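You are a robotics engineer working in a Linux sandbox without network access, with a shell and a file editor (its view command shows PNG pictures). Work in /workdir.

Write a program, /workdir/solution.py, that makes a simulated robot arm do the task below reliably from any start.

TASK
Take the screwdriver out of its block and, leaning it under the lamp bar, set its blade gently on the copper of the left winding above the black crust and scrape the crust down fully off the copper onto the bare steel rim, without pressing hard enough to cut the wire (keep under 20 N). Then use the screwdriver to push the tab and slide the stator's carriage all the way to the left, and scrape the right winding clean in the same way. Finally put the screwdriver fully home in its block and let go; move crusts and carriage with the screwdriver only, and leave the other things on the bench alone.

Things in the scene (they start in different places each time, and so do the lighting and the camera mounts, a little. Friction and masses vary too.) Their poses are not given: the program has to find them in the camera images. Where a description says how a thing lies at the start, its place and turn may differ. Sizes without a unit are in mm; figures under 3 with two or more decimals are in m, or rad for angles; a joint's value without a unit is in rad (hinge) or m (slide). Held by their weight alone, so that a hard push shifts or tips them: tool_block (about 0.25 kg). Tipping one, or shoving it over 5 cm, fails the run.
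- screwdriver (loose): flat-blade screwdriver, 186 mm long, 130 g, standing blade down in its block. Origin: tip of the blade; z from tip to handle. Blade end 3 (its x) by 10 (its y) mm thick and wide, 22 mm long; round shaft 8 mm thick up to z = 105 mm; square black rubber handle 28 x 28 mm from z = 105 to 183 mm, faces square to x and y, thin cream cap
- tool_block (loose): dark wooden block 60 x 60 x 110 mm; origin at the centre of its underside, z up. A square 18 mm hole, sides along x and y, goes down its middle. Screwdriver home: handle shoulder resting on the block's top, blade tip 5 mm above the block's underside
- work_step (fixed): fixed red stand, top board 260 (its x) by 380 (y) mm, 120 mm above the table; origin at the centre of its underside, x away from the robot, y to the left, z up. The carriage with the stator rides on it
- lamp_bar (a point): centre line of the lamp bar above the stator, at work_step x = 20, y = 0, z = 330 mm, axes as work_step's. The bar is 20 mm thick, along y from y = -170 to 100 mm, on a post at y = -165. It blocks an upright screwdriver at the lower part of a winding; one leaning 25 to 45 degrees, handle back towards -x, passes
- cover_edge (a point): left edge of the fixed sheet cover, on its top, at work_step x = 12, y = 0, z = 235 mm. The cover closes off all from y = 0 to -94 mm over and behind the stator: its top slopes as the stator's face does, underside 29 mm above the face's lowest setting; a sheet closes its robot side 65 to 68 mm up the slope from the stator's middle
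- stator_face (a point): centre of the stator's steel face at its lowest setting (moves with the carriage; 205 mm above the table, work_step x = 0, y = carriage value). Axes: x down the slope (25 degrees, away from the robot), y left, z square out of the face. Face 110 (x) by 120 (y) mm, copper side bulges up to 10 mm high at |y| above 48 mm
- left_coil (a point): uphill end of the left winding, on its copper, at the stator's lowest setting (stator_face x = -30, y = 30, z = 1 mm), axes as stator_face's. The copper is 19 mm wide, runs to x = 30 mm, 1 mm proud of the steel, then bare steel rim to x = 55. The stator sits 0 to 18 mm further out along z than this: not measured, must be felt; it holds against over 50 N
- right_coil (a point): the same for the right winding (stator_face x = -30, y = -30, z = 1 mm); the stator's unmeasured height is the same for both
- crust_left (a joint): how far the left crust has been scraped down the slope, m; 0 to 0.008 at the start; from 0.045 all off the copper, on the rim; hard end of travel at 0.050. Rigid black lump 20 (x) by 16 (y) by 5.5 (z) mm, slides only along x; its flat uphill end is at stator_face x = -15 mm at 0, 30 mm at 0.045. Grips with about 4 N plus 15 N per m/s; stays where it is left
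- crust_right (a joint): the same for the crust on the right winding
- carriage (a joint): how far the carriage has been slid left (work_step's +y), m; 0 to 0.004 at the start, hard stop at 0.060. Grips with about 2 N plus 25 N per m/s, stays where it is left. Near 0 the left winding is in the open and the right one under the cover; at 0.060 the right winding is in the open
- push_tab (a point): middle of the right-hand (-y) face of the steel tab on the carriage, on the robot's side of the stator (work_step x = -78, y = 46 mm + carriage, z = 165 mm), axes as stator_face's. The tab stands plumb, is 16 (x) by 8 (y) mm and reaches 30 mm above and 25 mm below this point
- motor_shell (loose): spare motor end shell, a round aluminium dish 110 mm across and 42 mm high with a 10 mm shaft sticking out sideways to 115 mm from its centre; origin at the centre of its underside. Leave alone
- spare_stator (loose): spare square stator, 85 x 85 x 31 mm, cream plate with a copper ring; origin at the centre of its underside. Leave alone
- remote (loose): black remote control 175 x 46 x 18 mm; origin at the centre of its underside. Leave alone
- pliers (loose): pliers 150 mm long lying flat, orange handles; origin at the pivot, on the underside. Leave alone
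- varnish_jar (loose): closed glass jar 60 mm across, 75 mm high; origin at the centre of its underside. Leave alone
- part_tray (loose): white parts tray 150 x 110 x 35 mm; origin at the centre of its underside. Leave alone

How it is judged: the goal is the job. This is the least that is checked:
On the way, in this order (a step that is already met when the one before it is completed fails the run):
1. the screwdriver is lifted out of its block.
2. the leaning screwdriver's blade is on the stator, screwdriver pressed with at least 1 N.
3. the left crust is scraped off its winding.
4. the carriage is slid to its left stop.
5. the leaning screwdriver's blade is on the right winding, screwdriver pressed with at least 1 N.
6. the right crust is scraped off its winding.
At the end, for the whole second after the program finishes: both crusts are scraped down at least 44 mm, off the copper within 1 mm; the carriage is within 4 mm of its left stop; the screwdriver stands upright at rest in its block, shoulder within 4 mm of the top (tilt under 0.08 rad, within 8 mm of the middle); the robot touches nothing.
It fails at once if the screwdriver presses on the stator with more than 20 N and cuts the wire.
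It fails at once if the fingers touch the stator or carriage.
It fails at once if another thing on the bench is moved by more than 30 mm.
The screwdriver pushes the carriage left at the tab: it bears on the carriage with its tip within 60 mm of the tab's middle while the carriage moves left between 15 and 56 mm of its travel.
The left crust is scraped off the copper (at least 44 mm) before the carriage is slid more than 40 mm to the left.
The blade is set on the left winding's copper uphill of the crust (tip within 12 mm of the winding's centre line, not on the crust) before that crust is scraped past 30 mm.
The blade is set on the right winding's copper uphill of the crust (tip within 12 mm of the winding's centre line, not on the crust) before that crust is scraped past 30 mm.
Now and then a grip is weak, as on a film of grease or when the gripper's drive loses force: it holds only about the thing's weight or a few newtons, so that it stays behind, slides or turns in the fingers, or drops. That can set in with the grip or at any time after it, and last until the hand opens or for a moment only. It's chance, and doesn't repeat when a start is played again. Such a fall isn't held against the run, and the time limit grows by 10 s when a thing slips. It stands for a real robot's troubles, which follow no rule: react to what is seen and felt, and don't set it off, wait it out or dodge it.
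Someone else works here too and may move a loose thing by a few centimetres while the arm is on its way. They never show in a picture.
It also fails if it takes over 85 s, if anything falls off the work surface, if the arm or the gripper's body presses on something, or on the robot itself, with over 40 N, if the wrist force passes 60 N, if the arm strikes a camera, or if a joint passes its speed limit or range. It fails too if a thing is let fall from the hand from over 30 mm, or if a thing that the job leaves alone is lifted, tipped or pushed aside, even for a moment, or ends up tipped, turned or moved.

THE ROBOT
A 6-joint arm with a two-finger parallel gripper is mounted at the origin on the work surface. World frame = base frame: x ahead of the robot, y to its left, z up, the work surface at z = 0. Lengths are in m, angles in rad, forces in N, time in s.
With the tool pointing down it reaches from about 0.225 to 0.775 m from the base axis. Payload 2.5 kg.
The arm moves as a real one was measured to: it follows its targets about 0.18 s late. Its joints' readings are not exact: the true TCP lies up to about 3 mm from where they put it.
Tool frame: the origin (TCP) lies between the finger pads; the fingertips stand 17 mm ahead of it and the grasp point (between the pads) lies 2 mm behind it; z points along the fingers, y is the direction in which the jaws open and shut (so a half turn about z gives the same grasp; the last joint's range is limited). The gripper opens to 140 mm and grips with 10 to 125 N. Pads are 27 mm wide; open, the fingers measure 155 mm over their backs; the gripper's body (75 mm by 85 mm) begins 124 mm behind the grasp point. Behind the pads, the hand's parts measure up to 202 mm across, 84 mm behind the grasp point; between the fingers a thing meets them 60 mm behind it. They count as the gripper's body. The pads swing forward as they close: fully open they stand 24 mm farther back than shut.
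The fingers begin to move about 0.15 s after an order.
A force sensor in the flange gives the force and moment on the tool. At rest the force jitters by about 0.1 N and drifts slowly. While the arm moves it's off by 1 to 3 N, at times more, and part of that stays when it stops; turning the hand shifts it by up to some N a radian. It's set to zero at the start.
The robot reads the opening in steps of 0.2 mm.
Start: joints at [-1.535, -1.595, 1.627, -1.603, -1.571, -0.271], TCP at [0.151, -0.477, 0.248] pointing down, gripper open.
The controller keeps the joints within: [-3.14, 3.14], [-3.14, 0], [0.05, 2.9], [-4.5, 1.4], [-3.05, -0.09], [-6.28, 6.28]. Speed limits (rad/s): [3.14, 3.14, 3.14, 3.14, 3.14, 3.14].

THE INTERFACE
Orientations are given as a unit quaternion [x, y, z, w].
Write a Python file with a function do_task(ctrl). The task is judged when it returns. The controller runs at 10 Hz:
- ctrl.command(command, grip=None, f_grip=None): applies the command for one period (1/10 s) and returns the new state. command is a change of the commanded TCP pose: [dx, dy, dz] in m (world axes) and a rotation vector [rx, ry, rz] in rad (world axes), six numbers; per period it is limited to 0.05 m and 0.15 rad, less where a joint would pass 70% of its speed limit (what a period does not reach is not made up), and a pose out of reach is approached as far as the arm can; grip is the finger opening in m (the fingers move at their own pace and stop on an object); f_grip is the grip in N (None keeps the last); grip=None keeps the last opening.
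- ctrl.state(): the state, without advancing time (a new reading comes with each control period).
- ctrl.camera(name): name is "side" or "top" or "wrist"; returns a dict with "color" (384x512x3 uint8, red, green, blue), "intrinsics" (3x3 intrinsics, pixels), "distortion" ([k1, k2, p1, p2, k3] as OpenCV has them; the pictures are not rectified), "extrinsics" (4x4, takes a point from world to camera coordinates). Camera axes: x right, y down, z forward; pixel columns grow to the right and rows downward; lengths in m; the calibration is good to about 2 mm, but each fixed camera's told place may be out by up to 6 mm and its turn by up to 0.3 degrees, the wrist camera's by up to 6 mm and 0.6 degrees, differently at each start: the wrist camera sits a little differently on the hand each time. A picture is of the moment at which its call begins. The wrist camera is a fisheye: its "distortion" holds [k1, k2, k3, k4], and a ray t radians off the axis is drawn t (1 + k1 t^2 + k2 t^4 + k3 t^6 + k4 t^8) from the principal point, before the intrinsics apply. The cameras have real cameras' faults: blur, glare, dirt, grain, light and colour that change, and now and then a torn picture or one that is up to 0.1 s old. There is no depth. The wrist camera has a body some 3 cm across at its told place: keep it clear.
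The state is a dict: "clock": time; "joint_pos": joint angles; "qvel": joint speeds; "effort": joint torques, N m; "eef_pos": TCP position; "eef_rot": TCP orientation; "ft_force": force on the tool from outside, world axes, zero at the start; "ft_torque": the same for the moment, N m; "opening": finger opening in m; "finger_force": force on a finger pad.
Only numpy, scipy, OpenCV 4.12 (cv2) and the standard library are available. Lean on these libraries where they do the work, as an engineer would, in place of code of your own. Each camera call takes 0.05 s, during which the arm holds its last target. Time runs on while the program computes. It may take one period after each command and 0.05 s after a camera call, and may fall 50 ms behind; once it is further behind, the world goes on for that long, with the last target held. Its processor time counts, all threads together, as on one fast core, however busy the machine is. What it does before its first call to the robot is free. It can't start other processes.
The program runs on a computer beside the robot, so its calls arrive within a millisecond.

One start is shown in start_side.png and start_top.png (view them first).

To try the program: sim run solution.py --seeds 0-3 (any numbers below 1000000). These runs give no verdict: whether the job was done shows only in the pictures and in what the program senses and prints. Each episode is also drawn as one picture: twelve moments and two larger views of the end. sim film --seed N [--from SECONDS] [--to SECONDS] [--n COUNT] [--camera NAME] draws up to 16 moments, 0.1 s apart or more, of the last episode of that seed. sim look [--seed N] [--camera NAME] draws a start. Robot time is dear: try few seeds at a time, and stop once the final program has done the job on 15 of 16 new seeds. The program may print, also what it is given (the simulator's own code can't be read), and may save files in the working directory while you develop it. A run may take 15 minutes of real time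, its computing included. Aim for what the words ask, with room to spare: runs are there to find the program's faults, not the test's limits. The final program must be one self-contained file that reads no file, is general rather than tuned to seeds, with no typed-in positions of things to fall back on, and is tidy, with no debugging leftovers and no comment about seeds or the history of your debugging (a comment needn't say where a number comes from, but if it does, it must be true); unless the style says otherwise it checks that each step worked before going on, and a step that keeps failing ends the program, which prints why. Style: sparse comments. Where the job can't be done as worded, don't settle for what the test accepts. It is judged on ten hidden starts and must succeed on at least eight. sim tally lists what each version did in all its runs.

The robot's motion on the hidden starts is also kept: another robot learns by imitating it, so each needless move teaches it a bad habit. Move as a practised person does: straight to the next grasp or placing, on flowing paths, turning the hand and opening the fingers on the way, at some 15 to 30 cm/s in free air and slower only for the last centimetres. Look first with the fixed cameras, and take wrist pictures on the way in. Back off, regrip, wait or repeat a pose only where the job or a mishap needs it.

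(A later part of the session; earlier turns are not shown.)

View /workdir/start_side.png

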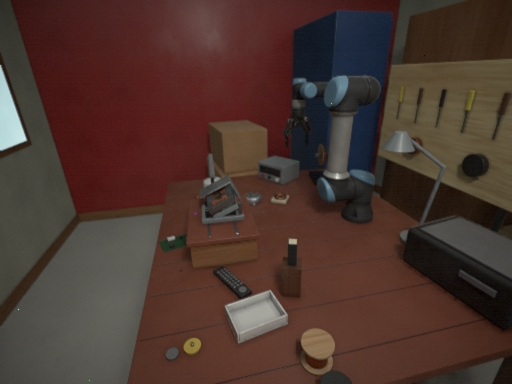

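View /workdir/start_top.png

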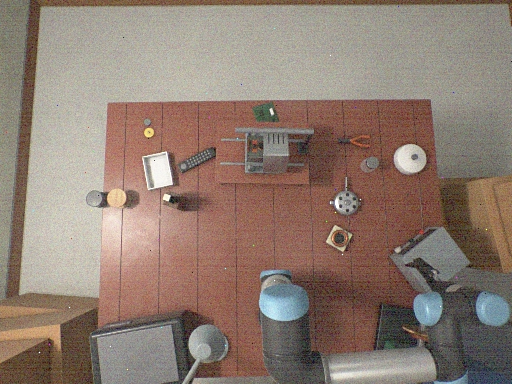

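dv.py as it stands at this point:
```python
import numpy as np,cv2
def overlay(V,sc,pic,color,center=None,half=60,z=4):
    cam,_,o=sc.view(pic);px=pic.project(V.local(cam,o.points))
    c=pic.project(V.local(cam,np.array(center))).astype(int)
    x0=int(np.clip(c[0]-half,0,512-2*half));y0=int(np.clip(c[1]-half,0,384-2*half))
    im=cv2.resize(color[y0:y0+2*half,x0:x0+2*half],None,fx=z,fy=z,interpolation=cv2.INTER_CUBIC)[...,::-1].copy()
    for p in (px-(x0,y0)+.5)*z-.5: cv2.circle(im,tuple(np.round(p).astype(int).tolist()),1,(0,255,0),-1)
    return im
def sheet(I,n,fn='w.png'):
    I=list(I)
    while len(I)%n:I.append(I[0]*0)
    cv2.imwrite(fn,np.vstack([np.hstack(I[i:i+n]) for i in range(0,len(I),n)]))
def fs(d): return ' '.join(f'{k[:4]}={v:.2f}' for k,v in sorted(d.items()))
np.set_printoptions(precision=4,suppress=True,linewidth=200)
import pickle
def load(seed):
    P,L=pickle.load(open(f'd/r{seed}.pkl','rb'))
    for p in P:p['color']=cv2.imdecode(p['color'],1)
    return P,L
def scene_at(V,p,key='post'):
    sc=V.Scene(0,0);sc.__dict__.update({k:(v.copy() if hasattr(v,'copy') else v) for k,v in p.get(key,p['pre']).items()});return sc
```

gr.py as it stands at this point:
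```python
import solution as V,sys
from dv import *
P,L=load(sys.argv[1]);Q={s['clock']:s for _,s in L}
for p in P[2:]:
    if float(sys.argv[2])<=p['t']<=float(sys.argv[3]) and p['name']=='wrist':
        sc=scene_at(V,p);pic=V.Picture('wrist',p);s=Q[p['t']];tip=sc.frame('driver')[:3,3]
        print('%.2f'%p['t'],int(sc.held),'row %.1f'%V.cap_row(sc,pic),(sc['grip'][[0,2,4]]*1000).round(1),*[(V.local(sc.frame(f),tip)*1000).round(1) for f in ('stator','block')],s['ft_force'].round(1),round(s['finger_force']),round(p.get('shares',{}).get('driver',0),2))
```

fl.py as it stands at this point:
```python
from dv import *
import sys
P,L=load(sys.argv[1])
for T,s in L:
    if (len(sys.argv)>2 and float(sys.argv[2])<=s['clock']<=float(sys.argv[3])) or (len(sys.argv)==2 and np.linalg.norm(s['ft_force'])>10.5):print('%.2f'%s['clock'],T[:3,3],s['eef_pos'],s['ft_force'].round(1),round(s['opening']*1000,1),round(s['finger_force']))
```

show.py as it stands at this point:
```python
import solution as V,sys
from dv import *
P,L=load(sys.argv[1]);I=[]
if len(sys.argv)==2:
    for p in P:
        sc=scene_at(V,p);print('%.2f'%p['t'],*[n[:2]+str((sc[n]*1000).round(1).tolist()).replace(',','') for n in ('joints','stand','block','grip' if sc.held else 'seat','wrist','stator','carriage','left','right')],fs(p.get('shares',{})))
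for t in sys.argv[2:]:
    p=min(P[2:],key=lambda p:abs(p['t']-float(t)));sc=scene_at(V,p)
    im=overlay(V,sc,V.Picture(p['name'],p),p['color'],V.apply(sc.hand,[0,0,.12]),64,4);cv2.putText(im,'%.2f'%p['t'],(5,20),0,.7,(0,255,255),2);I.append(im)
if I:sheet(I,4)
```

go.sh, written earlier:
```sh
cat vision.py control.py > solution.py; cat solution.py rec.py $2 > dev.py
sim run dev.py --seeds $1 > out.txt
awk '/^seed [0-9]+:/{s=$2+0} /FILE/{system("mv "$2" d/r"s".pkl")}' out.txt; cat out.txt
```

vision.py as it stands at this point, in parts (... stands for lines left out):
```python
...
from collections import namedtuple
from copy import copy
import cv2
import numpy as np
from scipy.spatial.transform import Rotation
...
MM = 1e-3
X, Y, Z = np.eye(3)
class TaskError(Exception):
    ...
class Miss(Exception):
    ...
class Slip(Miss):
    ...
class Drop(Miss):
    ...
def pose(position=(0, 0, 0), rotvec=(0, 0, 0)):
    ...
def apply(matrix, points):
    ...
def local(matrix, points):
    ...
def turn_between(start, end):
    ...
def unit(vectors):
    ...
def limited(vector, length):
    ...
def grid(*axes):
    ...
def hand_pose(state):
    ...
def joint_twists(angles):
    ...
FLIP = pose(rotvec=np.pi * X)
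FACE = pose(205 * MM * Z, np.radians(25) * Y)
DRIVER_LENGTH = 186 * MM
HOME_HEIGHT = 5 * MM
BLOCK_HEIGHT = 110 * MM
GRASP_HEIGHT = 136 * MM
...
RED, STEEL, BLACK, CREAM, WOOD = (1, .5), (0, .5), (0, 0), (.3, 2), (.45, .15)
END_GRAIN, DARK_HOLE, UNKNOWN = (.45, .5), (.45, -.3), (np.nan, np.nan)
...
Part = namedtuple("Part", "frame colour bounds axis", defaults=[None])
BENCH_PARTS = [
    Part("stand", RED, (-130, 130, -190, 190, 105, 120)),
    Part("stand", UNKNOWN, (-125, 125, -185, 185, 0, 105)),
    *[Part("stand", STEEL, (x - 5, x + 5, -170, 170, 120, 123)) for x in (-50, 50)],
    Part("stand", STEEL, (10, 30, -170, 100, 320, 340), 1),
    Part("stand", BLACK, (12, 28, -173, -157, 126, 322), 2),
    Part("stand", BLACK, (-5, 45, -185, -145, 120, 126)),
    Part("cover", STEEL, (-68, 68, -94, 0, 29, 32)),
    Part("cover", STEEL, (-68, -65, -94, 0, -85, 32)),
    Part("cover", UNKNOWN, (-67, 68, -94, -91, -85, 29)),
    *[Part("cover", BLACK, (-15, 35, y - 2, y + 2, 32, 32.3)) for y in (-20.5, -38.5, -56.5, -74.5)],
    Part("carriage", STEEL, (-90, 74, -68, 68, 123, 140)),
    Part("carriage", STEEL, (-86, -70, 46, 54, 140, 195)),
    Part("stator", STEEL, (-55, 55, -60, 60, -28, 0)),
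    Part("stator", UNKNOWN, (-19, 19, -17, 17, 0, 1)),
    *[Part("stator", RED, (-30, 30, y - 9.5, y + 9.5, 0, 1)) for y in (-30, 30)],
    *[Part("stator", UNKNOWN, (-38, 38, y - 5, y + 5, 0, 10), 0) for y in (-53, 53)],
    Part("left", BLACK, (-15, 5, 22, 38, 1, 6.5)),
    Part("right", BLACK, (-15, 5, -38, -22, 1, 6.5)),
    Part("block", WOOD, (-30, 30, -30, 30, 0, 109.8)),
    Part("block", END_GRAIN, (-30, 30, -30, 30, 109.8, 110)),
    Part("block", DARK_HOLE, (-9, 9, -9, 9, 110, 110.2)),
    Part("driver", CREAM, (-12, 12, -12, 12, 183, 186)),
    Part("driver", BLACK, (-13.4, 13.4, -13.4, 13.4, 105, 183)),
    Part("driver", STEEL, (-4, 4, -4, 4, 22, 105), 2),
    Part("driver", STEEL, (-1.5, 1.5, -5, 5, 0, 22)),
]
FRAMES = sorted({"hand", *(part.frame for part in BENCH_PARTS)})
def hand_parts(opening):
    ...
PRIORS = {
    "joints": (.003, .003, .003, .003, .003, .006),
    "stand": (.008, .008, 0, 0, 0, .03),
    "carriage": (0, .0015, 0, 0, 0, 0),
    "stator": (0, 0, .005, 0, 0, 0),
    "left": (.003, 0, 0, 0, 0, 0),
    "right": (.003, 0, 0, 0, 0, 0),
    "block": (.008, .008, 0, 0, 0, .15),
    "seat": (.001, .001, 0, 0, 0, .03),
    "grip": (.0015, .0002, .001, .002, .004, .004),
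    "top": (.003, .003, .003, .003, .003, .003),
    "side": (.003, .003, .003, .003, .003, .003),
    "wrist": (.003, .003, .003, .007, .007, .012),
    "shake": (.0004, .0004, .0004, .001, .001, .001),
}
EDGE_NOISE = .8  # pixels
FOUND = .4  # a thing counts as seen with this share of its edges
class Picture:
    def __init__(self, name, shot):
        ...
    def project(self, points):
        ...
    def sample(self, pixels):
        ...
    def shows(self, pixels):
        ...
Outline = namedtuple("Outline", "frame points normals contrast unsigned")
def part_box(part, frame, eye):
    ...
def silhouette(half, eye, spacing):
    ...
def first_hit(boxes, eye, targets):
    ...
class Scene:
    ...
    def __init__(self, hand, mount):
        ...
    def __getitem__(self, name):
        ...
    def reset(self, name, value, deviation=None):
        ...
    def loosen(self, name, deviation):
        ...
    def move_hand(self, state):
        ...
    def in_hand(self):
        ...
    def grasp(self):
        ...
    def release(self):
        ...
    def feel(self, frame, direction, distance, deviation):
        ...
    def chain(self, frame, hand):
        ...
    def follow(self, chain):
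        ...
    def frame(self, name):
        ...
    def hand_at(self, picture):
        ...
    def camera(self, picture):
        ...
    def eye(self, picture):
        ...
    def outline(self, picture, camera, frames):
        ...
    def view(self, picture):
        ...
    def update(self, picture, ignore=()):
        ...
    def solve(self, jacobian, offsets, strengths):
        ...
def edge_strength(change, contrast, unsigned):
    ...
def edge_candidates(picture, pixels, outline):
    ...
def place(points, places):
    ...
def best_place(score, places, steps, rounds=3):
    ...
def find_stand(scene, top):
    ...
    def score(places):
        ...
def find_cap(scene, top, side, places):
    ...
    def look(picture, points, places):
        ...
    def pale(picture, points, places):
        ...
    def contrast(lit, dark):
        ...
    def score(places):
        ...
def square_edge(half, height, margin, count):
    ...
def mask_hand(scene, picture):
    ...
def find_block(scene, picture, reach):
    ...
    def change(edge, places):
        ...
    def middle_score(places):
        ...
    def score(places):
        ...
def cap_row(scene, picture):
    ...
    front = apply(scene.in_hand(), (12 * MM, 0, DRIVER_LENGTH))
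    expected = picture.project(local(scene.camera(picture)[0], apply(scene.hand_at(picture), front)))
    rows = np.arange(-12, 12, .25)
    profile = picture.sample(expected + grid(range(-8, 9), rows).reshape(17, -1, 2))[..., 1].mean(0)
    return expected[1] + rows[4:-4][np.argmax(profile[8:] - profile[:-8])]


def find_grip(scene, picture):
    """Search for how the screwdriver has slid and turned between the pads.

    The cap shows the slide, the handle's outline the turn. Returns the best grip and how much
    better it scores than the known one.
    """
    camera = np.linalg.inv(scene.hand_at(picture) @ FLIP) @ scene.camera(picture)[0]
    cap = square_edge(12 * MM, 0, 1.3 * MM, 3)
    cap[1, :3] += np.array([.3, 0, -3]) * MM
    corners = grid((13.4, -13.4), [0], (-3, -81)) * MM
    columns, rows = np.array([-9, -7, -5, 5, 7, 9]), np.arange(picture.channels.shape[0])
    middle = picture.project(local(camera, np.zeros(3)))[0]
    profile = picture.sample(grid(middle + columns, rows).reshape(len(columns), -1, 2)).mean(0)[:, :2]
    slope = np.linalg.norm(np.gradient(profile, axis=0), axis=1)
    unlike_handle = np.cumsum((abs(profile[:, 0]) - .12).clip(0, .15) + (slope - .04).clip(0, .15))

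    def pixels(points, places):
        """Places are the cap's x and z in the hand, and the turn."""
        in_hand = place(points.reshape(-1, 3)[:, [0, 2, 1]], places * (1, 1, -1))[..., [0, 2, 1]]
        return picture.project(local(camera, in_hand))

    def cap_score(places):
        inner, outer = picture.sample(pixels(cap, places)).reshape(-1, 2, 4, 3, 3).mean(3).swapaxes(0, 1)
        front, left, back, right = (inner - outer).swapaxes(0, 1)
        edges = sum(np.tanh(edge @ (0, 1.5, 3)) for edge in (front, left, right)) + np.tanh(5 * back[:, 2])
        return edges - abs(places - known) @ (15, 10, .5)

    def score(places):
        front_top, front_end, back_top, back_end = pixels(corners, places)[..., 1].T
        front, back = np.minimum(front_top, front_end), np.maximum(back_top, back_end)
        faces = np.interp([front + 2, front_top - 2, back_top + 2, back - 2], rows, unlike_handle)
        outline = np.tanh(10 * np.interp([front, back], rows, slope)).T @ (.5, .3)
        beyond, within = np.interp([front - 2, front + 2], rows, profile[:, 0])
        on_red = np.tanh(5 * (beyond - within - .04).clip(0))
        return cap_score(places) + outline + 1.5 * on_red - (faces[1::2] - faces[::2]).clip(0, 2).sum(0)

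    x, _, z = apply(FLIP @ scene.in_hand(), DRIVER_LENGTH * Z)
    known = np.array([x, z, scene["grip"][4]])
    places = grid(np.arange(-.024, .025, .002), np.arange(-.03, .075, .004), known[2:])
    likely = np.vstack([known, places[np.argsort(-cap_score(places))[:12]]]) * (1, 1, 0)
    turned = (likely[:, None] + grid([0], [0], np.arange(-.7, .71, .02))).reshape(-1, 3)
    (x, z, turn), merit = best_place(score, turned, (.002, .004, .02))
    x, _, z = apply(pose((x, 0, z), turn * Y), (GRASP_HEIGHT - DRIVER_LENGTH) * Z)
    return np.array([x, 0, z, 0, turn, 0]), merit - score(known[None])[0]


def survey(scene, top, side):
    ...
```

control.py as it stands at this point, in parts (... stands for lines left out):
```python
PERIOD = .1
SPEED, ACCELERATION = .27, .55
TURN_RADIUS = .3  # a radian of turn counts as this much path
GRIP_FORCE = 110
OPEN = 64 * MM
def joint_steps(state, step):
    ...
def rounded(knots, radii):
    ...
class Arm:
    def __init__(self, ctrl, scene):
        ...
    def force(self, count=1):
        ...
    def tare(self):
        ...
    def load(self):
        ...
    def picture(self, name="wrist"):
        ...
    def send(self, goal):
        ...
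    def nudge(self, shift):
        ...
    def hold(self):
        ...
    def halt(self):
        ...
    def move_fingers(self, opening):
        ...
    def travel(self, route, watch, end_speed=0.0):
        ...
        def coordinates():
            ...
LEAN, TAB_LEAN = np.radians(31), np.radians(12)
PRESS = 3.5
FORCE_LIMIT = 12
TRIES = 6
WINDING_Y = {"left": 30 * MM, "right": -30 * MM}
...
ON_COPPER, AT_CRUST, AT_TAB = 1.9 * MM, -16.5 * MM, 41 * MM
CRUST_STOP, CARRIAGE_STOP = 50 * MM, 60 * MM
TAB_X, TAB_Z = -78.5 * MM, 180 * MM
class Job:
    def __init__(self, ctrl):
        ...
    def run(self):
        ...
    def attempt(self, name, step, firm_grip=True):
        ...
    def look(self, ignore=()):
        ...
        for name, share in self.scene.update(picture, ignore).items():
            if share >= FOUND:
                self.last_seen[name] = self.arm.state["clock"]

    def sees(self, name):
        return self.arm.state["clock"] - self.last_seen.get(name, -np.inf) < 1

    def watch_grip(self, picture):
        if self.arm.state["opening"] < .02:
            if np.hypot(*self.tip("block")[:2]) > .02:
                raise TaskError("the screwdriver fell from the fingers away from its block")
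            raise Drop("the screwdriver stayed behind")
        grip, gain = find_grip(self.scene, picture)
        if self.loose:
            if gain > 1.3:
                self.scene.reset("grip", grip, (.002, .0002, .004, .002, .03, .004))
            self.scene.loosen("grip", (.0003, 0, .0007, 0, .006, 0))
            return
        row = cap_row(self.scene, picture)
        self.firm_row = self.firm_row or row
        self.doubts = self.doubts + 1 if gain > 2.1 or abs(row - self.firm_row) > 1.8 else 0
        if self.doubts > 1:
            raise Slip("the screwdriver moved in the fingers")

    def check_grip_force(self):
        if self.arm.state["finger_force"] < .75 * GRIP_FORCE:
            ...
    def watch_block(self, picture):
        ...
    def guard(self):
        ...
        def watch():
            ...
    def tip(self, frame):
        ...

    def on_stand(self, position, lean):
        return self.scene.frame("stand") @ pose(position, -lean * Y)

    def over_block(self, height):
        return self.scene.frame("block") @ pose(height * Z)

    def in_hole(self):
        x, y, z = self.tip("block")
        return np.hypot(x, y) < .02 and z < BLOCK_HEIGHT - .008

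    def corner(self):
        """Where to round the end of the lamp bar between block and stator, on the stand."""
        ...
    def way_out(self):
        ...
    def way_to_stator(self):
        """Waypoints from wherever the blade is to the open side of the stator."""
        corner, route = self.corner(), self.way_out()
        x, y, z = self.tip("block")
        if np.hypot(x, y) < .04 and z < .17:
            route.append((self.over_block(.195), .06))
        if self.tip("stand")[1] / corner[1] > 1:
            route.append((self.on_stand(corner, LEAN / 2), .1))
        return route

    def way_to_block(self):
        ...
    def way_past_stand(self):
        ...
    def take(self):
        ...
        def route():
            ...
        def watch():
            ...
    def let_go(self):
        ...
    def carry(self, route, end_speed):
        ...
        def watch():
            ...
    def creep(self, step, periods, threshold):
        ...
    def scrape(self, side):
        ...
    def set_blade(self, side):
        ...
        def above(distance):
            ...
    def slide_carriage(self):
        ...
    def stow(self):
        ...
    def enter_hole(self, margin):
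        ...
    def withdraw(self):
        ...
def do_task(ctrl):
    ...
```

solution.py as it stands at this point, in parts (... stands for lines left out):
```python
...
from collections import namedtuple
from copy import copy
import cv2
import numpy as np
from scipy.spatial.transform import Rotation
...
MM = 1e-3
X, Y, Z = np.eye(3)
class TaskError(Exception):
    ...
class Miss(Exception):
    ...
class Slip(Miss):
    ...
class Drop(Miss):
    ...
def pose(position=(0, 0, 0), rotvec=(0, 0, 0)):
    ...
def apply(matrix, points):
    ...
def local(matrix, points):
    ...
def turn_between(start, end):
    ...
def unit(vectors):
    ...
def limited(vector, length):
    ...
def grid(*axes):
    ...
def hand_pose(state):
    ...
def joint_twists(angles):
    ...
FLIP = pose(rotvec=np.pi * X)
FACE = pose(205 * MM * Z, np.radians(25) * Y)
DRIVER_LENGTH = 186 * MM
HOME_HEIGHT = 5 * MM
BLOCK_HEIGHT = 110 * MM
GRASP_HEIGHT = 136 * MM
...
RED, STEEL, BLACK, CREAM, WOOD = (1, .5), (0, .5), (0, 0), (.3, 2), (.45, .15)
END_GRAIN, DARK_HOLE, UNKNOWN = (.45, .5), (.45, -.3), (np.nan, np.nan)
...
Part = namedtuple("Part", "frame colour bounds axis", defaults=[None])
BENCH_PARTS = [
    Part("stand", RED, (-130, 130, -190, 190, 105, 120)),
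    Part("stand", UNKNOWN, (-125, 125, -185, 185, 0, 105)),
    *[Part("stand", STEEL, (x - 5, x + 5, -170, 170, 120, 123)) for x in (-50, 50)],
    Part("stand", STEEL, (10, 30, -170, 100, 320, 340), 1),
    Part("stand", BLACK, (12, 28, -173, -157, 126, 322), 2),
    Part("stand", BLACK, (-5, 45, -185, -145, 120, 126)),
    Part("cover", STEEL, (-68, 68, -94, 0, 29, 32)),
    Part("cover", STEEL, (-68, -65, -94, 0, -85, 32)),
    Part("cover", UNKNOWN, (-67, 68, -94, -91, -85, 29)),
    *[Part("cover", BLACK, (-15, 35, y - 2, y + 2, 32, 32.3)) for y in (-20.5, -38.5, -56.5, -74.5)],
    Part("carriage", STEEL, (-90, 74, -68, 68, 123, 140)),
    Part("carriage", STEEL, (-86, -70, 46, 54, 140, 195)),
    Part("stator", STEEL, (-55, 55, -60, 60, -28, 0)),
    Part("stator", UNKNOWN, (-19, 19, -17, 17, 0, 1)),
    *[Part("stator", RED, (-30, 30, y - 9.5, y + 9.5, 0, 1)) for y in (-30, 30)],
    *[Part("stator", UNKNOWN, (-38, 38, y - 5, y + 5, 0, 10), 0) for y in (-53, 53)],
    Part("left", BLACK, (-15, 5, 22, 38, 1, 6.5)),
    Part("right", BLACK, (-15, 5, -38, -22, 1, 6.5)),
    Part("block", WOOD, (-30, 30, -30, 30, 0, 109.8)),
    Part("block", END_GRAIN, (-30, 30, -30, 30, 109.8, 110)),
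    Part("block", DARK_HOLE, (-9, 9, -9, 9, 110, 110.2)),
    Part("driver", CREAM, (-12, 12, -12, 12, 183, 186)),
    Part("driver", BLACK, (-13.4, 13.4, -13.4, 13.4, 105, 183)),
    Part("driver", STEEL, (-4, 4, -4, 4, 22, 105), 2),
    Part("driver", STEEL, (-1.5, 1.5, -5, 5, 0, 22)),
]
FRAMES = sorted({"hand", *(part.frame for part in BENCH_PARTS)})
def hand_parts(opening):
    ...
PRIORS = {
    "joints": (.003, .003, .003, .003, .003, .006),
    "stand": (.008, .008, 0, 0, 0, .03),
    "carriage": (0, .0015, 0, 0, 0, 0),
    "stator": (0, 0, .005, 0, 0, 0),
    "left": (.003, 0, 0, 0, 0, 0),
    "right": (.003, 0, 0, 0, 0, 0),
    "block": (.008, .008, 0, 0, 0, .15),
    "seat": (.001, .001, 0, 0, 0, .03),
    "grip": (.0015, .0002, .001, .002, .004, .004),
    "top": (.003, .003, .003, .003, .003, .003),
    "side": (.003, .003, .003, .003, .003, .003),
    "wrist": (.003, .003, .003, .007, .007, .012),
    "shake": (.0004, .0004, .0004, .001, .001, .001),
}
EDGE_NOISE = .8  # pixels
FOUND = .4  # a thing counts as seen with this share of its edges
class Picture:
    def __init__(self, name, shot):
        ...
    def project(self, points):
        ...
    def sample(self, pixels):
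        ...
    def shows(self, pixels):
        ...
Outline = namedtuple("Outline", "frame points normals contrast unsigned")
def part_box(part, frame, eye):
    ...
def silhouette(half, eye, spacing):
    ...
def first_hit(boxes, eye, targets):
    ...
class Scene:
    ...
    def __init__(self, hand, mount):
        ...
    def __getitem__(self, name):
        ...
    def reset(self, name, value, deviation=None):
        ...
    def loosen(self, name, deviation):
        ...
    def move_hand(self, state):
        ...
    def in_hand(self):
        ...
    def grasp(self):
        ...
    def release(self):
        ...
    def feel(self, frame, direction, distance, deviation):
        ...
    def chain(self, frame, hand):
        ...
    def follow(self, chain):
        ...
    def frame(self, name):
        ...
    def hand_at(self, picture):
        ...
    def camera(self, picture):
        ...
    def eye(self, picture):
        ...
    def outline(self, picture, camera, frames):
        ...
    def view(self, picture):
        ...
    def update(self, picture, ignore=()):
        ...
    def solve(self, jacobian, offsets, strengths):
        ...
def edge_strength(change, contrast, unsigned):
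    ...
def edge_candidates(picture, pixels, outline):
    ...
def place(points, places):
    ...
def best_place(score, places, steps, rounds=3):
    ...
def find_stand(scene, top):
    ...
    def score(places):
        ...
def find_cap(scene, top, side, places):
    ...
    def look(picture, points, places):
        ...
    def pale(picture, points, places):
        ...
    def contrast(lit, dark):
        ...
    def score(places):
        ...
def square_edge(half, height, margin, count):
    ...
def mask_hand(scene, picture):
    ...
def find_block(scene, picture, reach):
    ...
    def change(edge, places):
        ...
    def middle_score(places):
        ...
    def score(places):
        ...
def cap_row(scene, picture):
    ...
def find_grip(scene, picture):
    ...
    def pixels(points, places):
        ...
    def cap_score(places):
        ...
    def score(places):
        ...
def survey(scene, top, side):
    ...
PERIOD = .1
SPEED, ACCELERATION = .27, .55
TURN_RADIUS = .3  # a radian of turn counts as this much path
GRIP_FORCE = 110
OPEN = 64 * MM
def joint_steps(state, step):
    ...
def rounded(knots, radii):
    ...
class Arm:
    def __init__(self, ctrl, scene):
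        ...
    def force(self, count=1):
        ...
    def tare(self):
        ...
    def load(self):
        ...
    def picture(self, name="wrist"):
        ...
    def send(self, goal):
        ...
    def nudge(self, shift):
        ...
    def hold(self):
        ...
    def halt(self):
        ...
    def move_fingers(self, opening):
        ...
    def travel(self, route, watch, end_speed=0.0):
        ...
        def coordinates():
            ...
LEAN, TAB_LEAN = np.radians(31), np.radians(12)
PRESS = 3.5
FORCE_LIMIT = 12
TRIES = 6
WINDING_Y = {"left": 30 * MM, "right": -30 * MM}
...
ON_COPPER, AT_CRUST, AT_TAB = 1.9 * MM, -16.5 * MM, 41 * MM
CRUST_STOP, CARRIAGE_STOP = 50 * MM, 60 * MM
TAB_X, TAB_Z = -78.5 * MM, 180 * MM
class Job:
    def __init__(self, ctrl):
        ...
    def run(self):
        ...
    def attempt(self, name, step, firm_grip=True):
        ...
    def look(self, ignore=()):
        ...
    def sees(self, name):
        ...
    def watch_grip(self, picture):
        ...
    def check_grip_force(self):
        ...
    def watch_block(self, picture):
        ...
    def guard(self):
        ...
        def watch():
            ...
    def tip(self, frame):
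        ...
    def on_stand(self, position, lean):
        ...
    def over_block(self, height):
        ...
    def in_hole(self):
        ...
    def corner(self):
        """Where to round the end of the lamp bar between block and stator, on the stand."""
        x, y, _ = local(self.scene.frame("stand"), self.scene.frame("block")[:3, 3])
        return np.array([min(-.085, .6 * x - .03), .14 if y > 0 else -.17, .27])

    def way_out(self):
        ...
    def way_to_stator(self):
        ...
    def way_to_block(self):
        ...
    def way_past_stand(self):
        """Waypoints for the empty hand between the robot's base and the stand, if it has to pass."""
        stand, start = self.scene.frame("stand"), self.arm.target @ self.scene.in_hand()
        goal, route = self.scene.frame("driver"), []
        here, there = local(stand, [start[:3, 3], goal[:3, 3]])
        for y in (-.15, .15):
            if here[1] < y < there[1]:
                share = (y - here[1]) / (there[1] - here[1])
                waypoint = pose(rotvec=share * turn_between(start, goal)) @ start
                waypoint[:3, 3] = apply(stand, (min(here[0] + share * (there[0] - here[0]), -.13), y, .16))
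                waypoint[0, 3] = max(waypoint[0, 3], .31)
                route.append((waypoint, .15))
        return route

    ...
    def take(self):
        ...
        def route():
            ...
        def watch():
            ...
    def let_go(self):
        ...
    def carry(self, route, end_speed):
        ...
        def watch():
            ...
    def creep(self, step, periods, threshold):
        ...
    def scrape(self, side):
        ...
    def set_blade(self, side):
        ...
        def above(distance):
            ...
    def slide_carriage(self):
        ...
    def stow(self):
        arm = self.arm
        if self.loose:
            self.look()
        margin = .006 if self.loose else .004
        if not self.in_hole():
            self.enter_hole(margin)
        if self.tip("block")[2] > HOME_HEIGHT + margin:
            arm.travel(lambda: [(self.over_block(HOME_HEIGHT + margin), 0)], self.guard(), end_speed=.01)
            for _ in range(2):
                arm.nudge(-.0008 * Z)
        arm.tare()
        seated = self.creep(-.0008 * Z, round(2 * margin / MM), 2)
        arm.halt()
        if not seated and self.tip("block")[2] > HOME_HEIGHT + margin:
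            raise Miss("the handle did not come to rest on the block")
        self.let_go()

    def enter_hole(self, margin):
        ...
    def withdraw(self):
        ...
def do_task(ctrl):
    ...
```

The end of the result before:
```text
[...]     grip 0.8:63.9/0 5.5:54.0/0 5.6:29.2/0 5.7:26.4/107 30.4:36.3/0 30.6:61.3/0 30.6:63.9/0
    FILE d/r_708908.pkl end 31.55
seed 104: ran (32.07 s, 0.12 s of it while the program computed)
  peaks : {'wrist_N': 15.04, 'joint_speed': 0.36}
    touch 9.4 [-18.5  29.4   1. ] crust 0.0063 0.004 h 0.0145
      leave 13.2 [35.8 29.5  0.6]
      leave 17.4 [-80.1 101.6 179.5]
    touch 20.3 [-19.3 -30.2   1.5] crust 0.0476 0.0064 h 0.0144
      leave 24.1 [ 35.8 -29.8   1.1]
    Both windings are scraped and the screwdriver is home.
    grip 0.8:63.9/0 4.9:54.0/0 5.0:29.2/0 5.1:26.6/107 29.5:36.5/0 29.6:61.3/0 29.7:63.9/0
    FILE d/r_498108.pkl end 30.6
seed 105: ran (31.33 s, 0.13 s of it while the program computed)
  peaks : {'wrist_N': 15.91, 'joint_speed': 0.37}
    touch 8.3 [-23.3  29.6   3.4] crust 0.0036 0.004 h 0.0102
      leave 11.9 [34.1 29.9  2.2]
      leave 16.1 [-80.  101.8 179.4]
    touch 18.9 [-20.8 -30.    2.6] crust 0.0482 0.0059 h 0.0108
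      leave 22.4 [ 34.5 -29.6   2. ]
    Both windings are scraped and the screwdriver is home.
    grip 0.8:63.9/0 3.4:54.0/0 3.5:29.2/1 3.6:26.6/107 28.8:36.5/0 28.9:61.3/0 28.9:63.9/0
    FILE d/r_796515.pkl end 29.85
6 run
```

```bash
cd /workdir; cat > chk.py <<'E'
import solution as V,sys
from dv import *
def pts(parts): return np.vstack([V.grid(*(np.linspace(*s,7) for s in np.reshape(p.bounds,(3,2))/1000)) for p in parts])
def dist(P,b):
    b=np.reshape(b,(3,2))/1000;return np.linalg.norm(np.maximum(0,np.maximum(b[:,0]-P,P-b[:,1])),axis=1).min()*1000
D=pts([p for p in V.BENCH_PARTS if p.frame=='driver']);I=[]
for sd in sys.argv[1:]:
    P,L=load(sd);R=[];W=[p for p in P[2:] if 'post' in p];pick=[]
    for p in W:
        sc=scene_at(V,p);H=V.apply(sc.hand,pts(V.hand_parts(sc.opening)[1:]+[V.Part(0,0,(-40,40,-45,45,-260,-124)),V.Part(0,0,(50,82,-16,16,-223,-191))]))
        if sc.held:H=np.vstack([H,V.apply(sc.frame('driver'),D)])
        S=V.local(sc.frame('stand'),H);R.append([dist(S,(10,30,-170,100,320,340)),dist(S,(12,28,-173,-157,120,330)),dist(V.local(sc.frame('cover'),H),(-68,68,-94,0,-85,32))])
        tip=V.local(sc.frame('stator'),sc.frame('driver')[:3,3])
        if sc.held and abs(tip[0])<.03 and -.01<tip[2]<.0035 and len(pick)<2 and abs(tip[1]-(.03,-.03)[len(pick)])<.01:pick.append((p,sc.frame('driver')[:3,3],20))
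        if len(pick)==2 and sc['right']>.04 and tip[0]<-.0:pick.append((p,V.apply(sc.frame('stator'),(.02,0,0)),40))
    pick.append((W[-1],V.apply(sc.frame('block'),(0,0,.13)),40));row=[]
    for p,c,h in pick:
        sc=scene_at(V,p);pic=V.Picture('wrist',p);u,v=pic.project(V.local(sc.camera(pic)[0],c)).astype(int);row.append(cv2.resize(p['color'][v-h:v+h,u-h:u+h,::-1],(240,240),interpolation=cv2.INTER_CUBIC))
    row+=[row[0]*0]*(4-len(row));im=np.hstack(row);cv2.putText(im,sd,(3,16),0,.6,(0,255,255),2);I.append(im)
    f=np.array([np.linalg.norm(s['ft_force']) for _,s in L]);t=np.array([s['clock'] for _,s in L])
    print(sd,'clear bar/post/cover',np.min(R,0).round(),'block',V.local(sc.frame('stand'),sc.frame('block')[:3,3])[:2].round(2),'peak %.1f at end-%.1f; before %.1f'%(f.max(),t[-1]-t[f.argmax()],f[t<t[-1]-3].max()))
sheet(I,2)
E
python3 chk.py 100 101 102 103 104 105 10 13
```

View /workdir/w.png

```text
100 clear bar/post/cover [ 32. 125.  24.] block [-0.25  0.32] peak 9.7 at end-1.3; before 9.2
101 clear bar/post/cover [ 22. 120.  24.] block [-0.16 -0.29] peak 11.1 at end-13.0; before 11.1
102 clear bar/post/cover [27. 71. 24.] block [ 0.02 -0.33] peak 10.5 at end-1.3; before 8.1
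103 clear bar/post/cover [ 33. 126.  24.] block [-0.05  0.46] peak 13.2 at end-1.3; before 11.4
104 clear bar/post/cover [ 22. 125.  24.] block [-0.24  0.16] peak 16.3 at end-1.3; before 11.2
105 clear bar/post/cover [ 25. 126.  24.] block [-0.2  -0.47] peak 17.2 at end-1.3; before 13.0
10 clear bar/post/cover [24. 54. 24.] block [-0.01 -0.29] peak 9.7 at end-14.5; before 9.7
13 clear bar/post/cover [33. 66. 24.] block [-0.03 -0.32] peak 10.5 at end-14.5; before 10.5
```

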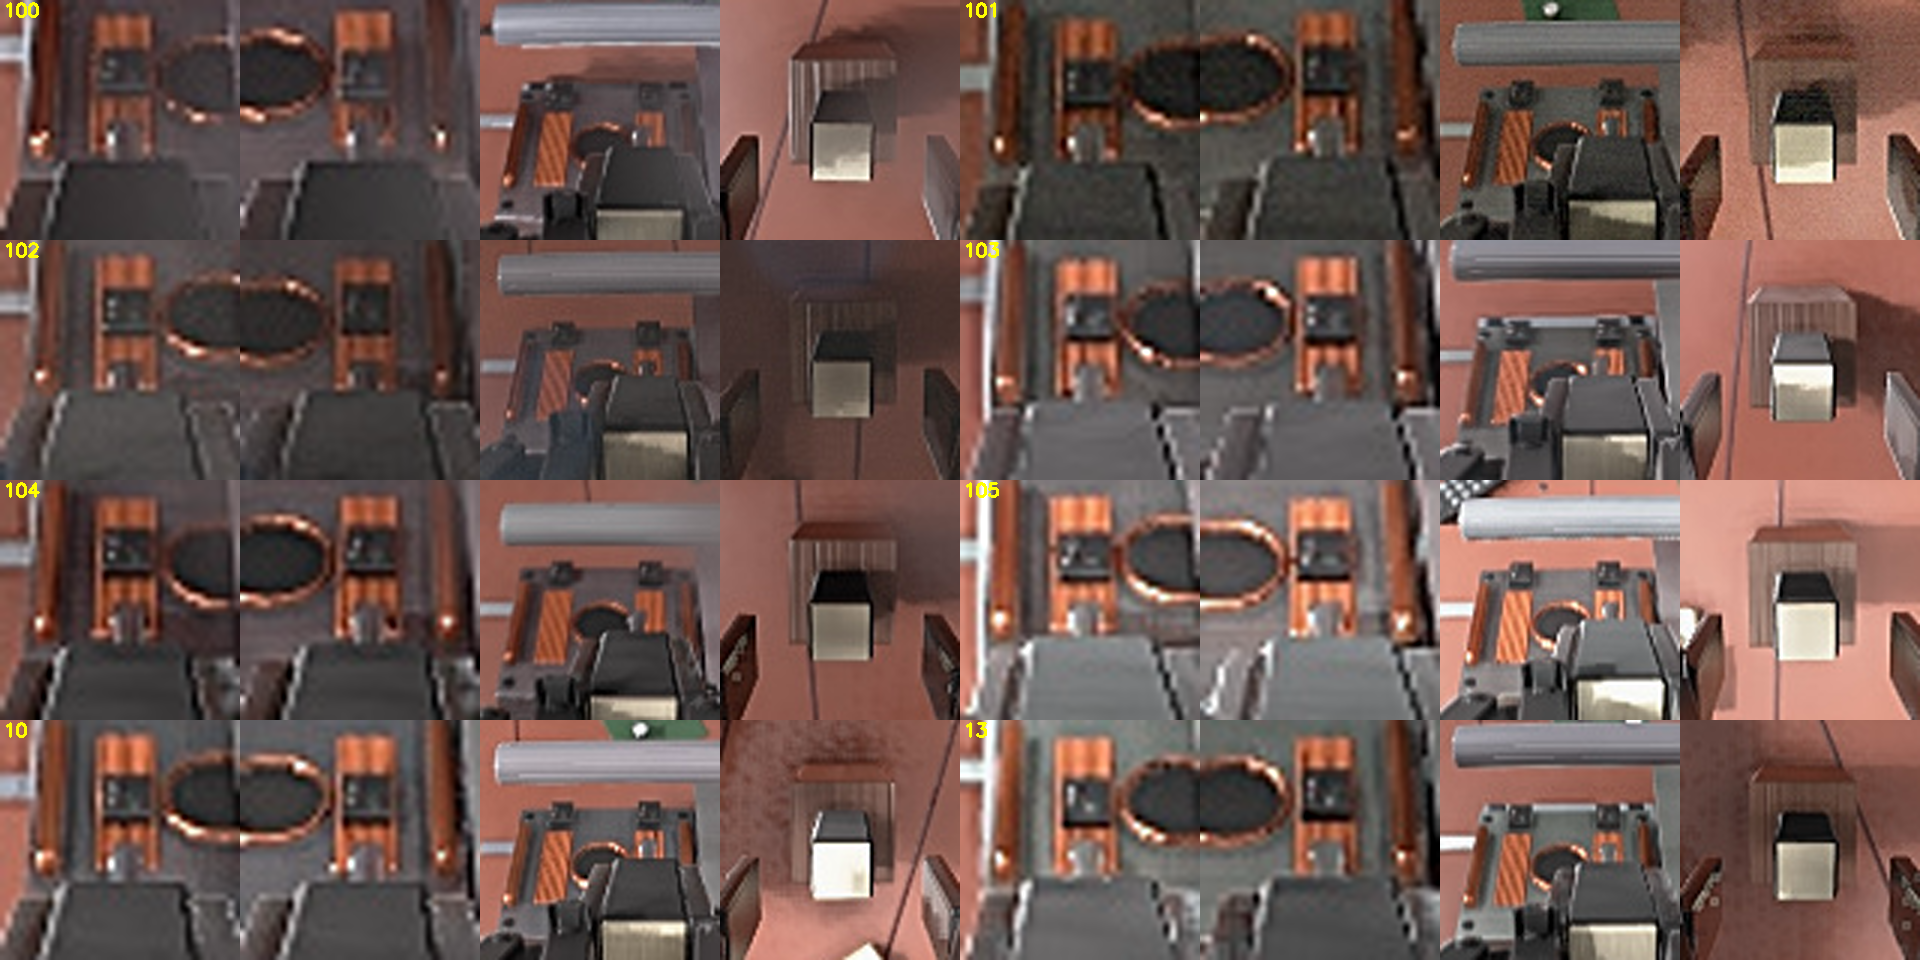

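```bash
cd /workdir; python3 - <<'E'
s=open('control.py').read()
for a,b in [(".14 if y > 0 else -.17, .27])","np.clip(.7 * y, -.17, .14), .27])"),
("""                arm.nudge(-.0008 * Z)
        arm.tare()
        seated = self.creep(-.0008 * Z, round(2 * margin / MM), 2)""","""                arm.nudge(-.001 * Z)
        arm.tare()
        seated = self.creep(-.0005 * Z, round(2.5 * margin / MM), 1.5)"""),
("            if here[1] < y < there[1]:","            if here[1] < y < there[1] - .06:"),
]:
    assert a in s,a; s=s.replace(a,b)
open('control.py','w').write(s)
E
cat > wk.py <<'E'

_c0=_C.command
def _cmd(s,c,grip=None,f=None):
    j=s.job;held=j.scene.held
    s.n=getattr(s,'n',0)+(held and not getattr(s,'was',False));s.was=held
    if held and grip==0:
        if s.n==1: return _c0(s,c,grip,30)
        if s.n==2 and j.arm.state['eef_pos'][2]<.21: return dict(_c0(s,c,.0282,10),finger_force=107)
        if s.n==3 and j.scene['left']>.015: return dict(_c0(s,c,.02795,10),finger_force=107)
    return _c0(s,c,grip,f)
_C.command=_cmd
E
echo INJECT three >> all.txt; sh go.sh 6 wk.py; awk 'length>115' solution.py; python3 -m pyflakes solution.py
```

```text
seed 6: ran (11.15 s)
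  peaks : {'wrist_N': 6.55, 'joint_speed': 0.27}
    5.6 s, scraping the left winding: the grip is weak
    9.3 s, scraping the left winding: the screwdriver moved in the fingers
    Stopped: the screwdriver fell from the fingers away from its block
    grip 0.8:63.9/0 4.9:54.0/0 5.0:29.2/0 5.1:26.6/107 5.6:27.2/60 7.8:37.1/0 8.0:61.7/0 8.1:63.9/0 8.5:54.0/0 8.6:29.2/0 8.7:26.6/107 8.9:27.0/76 9.1:28.2/0 9.8:5.9/0
    FILE d/r_442808.pkl end 9.8
1 run
    fall = edge_strength((profile[:, :-2] - profile[:, 2:]) / 2, outline.contrast[:, None], outline.unsigned[:, None])
```

```bash
cd /workdir; python3 gr.py 6 5 10; python3 fl.py 6 9 10; python3 show.py 6 9.2 9.35 9.5 9.8
```

View /workdir/w.png

```text
5.30 1 row 216.0 [-0.  -0.6 -0. ] [-105.8  322.4 -277.9] [0.3 0.2 4.9] [-3.4 -0.2 -1.9] 106 0.91
5.45 1 row 216.0 [-0.  -0.7 -0. ] [-107.6  322.4 -275. ] [-0.   0.1  8.3] [-3.  -0.5 -2.2] 106 0.81
5.60 1 row 216.0 [-0.1 -0.8  0.4] [-112.   322.5 -266.5] [-0.3  0.  17.9] [-3.6 -0.9 -3.2] 60 0.96
5.75 1 row 216.0 [-0.  -0.9 -1.5] [-118.7  323.1 -248.3] [ 1.3  0.7 37.3] [-4.1 -0.2  2.9] 59 1.0
5.90 1 row 216.1 [-0.  -1.  -2.2] [-114.4  322.7 -259.6] [ 0.6  0.2 25.2] [-3.2 -0.1 -1.9] 59 0.98
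6.05 1 row 216.0 [-0.1 -1.  -1. ] [-110.9  322.4 -269. ] [-0.2 -0.1 15.2] [-3.5 -0.5 -1.3] 59 0.98
6.60 1 row 216.1 [-0.1 -1.1 -1.3] [-108.1  322.4 -275.4] [-0.4 -0.1  8.2] [-3.6 -0.7 -1.5] 59 0.96
6.95 1 row 216.1 [-0.1 -1.1 -1.7] [-107.4  322.4 -276.9] [-0.3 -0.1  6.6] [-3.5 -0.4 -1.2] 59 1.0
7.30 1 row 216.0 [-0.1 -1.1 -0.4] [-107.   322.5 -278.3] [-0.5 -0.1  5.1] [-3.6 -0.6 -0.8] 59 0.91
7.95 0 row 217.1 [-0.1 -1.1 -0. ] [-106.8  322.9 -278.3] [-0.8  0.2  5. ] [-3.4 -0.7  0.7] 0 0.84
8.10 0 row 217.1 [-0.1 -1.1  0.3] [-106.9  322.9 -278.4] [-0.8  0.   5. ] [-3.5 -0.8  0.5] 0 0.93
8.25 0 row 217.1 [-0.1 -1.1  0.5] [-107.   322.9 -278.5] [-0.8 -0.1  5. ] [-3.2 -0.5 -0. ] 0 0.91
8.90 1 row 216.0 [ 0.  -0.6  0.7] [-106.9  323.  -278.6] [-0.4 -0.1  4.9] [-3.5 -0.6 -1.8] 76 0.93
9.05 1 row 215.9 [ 0.2 -1.   0.6] [-108.3  323.  -275.4] [-0.2  0.   8.4] [-3.3 -0.7 -0.6] 0 0.83
9.20 1 row 212.1 [ 0.3 -0.9  0.3] [-112.5  322.9 -266.4] [-0.2  0.  18.3] [-3.4 -1.2 -1. ] 0 0.5
9.35 1 row 206.9 [ 0.3 -0.9  0.3] [-122.   323.1 -245.1] [ 0.2  0.2 41.6] [-2.5 -0.2 -3.1] 0 0
9.50 1 row 198.1 [-13.7 -71.5 253. ] [-150.4  327.3 -294.7] [-46.6   1.4   8.6] [-3.6 -0.7  1. ] 0 0.89
9.65 1 row 195.9 [-13.1 -85.8 243. ] [-148.4  326.8 -296. ] [-45.3   1.    6.6] [-2.8 -0.3 -0.9] 0 0.94
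9.80 1 row 194.9 [-13.1 -85.8 243. ] [-151.2  326.4 -285.6] [-43.4   0.7  17.2] [-2.7 -0.8 -0.6] 0 0
9.05 [0.446  0.3082 0.1593] [0.446  0.3082 0.1471] [-3.3 -0.7 -0.6] 28.2 0
9.20 [0.446  0.3082 0.1883] [0.4459 0.3082 0.157 ] [-3.4 -1.2 -1. ] 28.2 0
9.35 [0.446  0.3083 0.2288] [0.4463 0.3083 0.1803] [-2.5 -0.2 -3.1] 28.2 0
9.50 [0.446  0.3083 0.2288] [0.447  0.3087 0.2136] [-3.6 -0.7  1. ] 28.2 0
9.65 [0.4457 0.3084 0.2405] [0.4463 0.3084 0.2263] [-2.8 -0.3 -0.9] 28.2 0
9.80 [0.4447 0.3085 0.2648] [0.4458 0.3083 0.2374] [-2.7 -0.8 -0.6] 5.9 0
```

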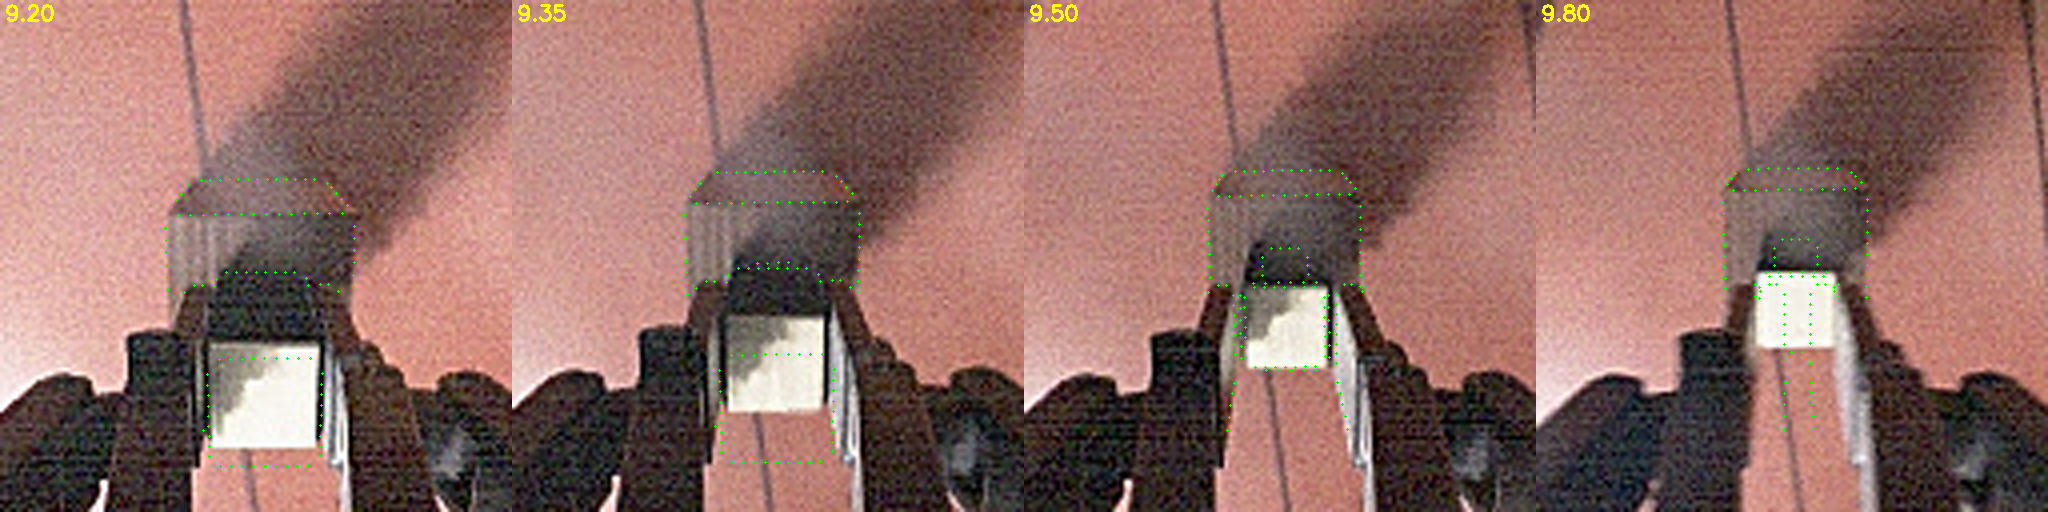

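```bash
cd /workdir; python3 - <<'E'
s=open('vision.py').read()
for a,b in [("def find_grip(scene, picture):","def find_grip(scene, picture, may_turn):"),
("    turned = (likely[:, None] + grid([0], [0], np.arange(-.7, .71, .02))).reshape(-1, 3)\n","    turns = np.arange(-.7, .71, .02) if may_turn else known[2:]\n    turned = (likely[:, None] + grid([0], [0], turns)).reshape(-1, 3)\n"),
("(.002, .004, .02))\n    x, _, z","(.002, .004, .02 * may_turn))\n    x, _, z"),
("    fall = edge_strength((profile[:, :-2] - profile[:, 2:]) / 2, outline","    change = (profile[:, :-2] - profile[:, 2:]) / 2\n    fall = edge_strength(change, outline")]:
    assert a in s,a; s=s.replace(a,b)
open('vision.py','w').write(s)
s=open('control.py').read()
a=s.index("    def watch_grip");b=s.index("        row = cap_row")
s=s[:a]+'''    def watch_grip(self, picture):
        """Notice a slip, or keep track of a screwdriver that has slipped. In its block it cannot turn."""
        if self.arm.state["opening"] < .02:
            if not self.at_block():
                raise TaskError("the screwdriver fell from the fingers away from its block")
            raise Drop("the screwdriver stayed behind")
        grip, gain = find_grip(self.scene, picture, may_turn=not self.at_block())
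        if self.loose:
            swing = .005 if self.in_hole() else .03
            if gain > 1.3:
                self.scene.reset("grip", grip, (.002, .0002, .004, .002, swing, .004))
            self.scene.loosen("grip", (.0003, 0, .0007, 0, swing / 5, 0))
            return
'''+s[b:]
for a,b in [('''    def in_hole(self):''','''    def at_block(self):
        x, y, z = self.tip("block")
        return np.hypot(x, y) < .04 and z < .17

    def in_hole(self):'''),
('''        x, y, z = self.tip("block")
        if np.hypot(x, y) < .04 and z < .17:
            route''','''        if self.at_block():
            route'''),
('''        x, y, z = self.tip("block")
        approach = .2 if np.hypot(x, y) > .02 else max(z, .145)
''','''        approach = .16 if self.at_block() else .2
''')]:
    assert a in s,a; s=s.replace(a,b)
open('control.py','w').write(s)
E
echo INJECT three >> all.txt; sh go.sh 6 wk.py
```

```text
seed 6: ran (32.42 s, 0.17 s of it while the program computed)
  peaks : {'wrist_N': 8.95, 'joint_speed': 0.37}
    touch 9.6 [-19.7  29.6   1.4] crust 0.0056 0.0046 h 0.0079
      leave 13.3 [35.1 29.6  1. ]
      leave 17.6 [-80.1 101.9 179.5]
    touch 20.4 [-21.1 -30.2   1.6] crust 0.0467 0.0028 h 0.008
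      leave 24.1 [ 34.9 -29.9   1.1]
    Both windings are scraped and the screwdriver is home.
    grip 0.8:63.9/0 4.9:54.0/0 5.0:29.2/0 5.1:26.6/107 29.8:36.3/0 29.9:61.3/0 30.0:63.9/0
    FILE d/r_442808.pkl end 30.9
1 run
```

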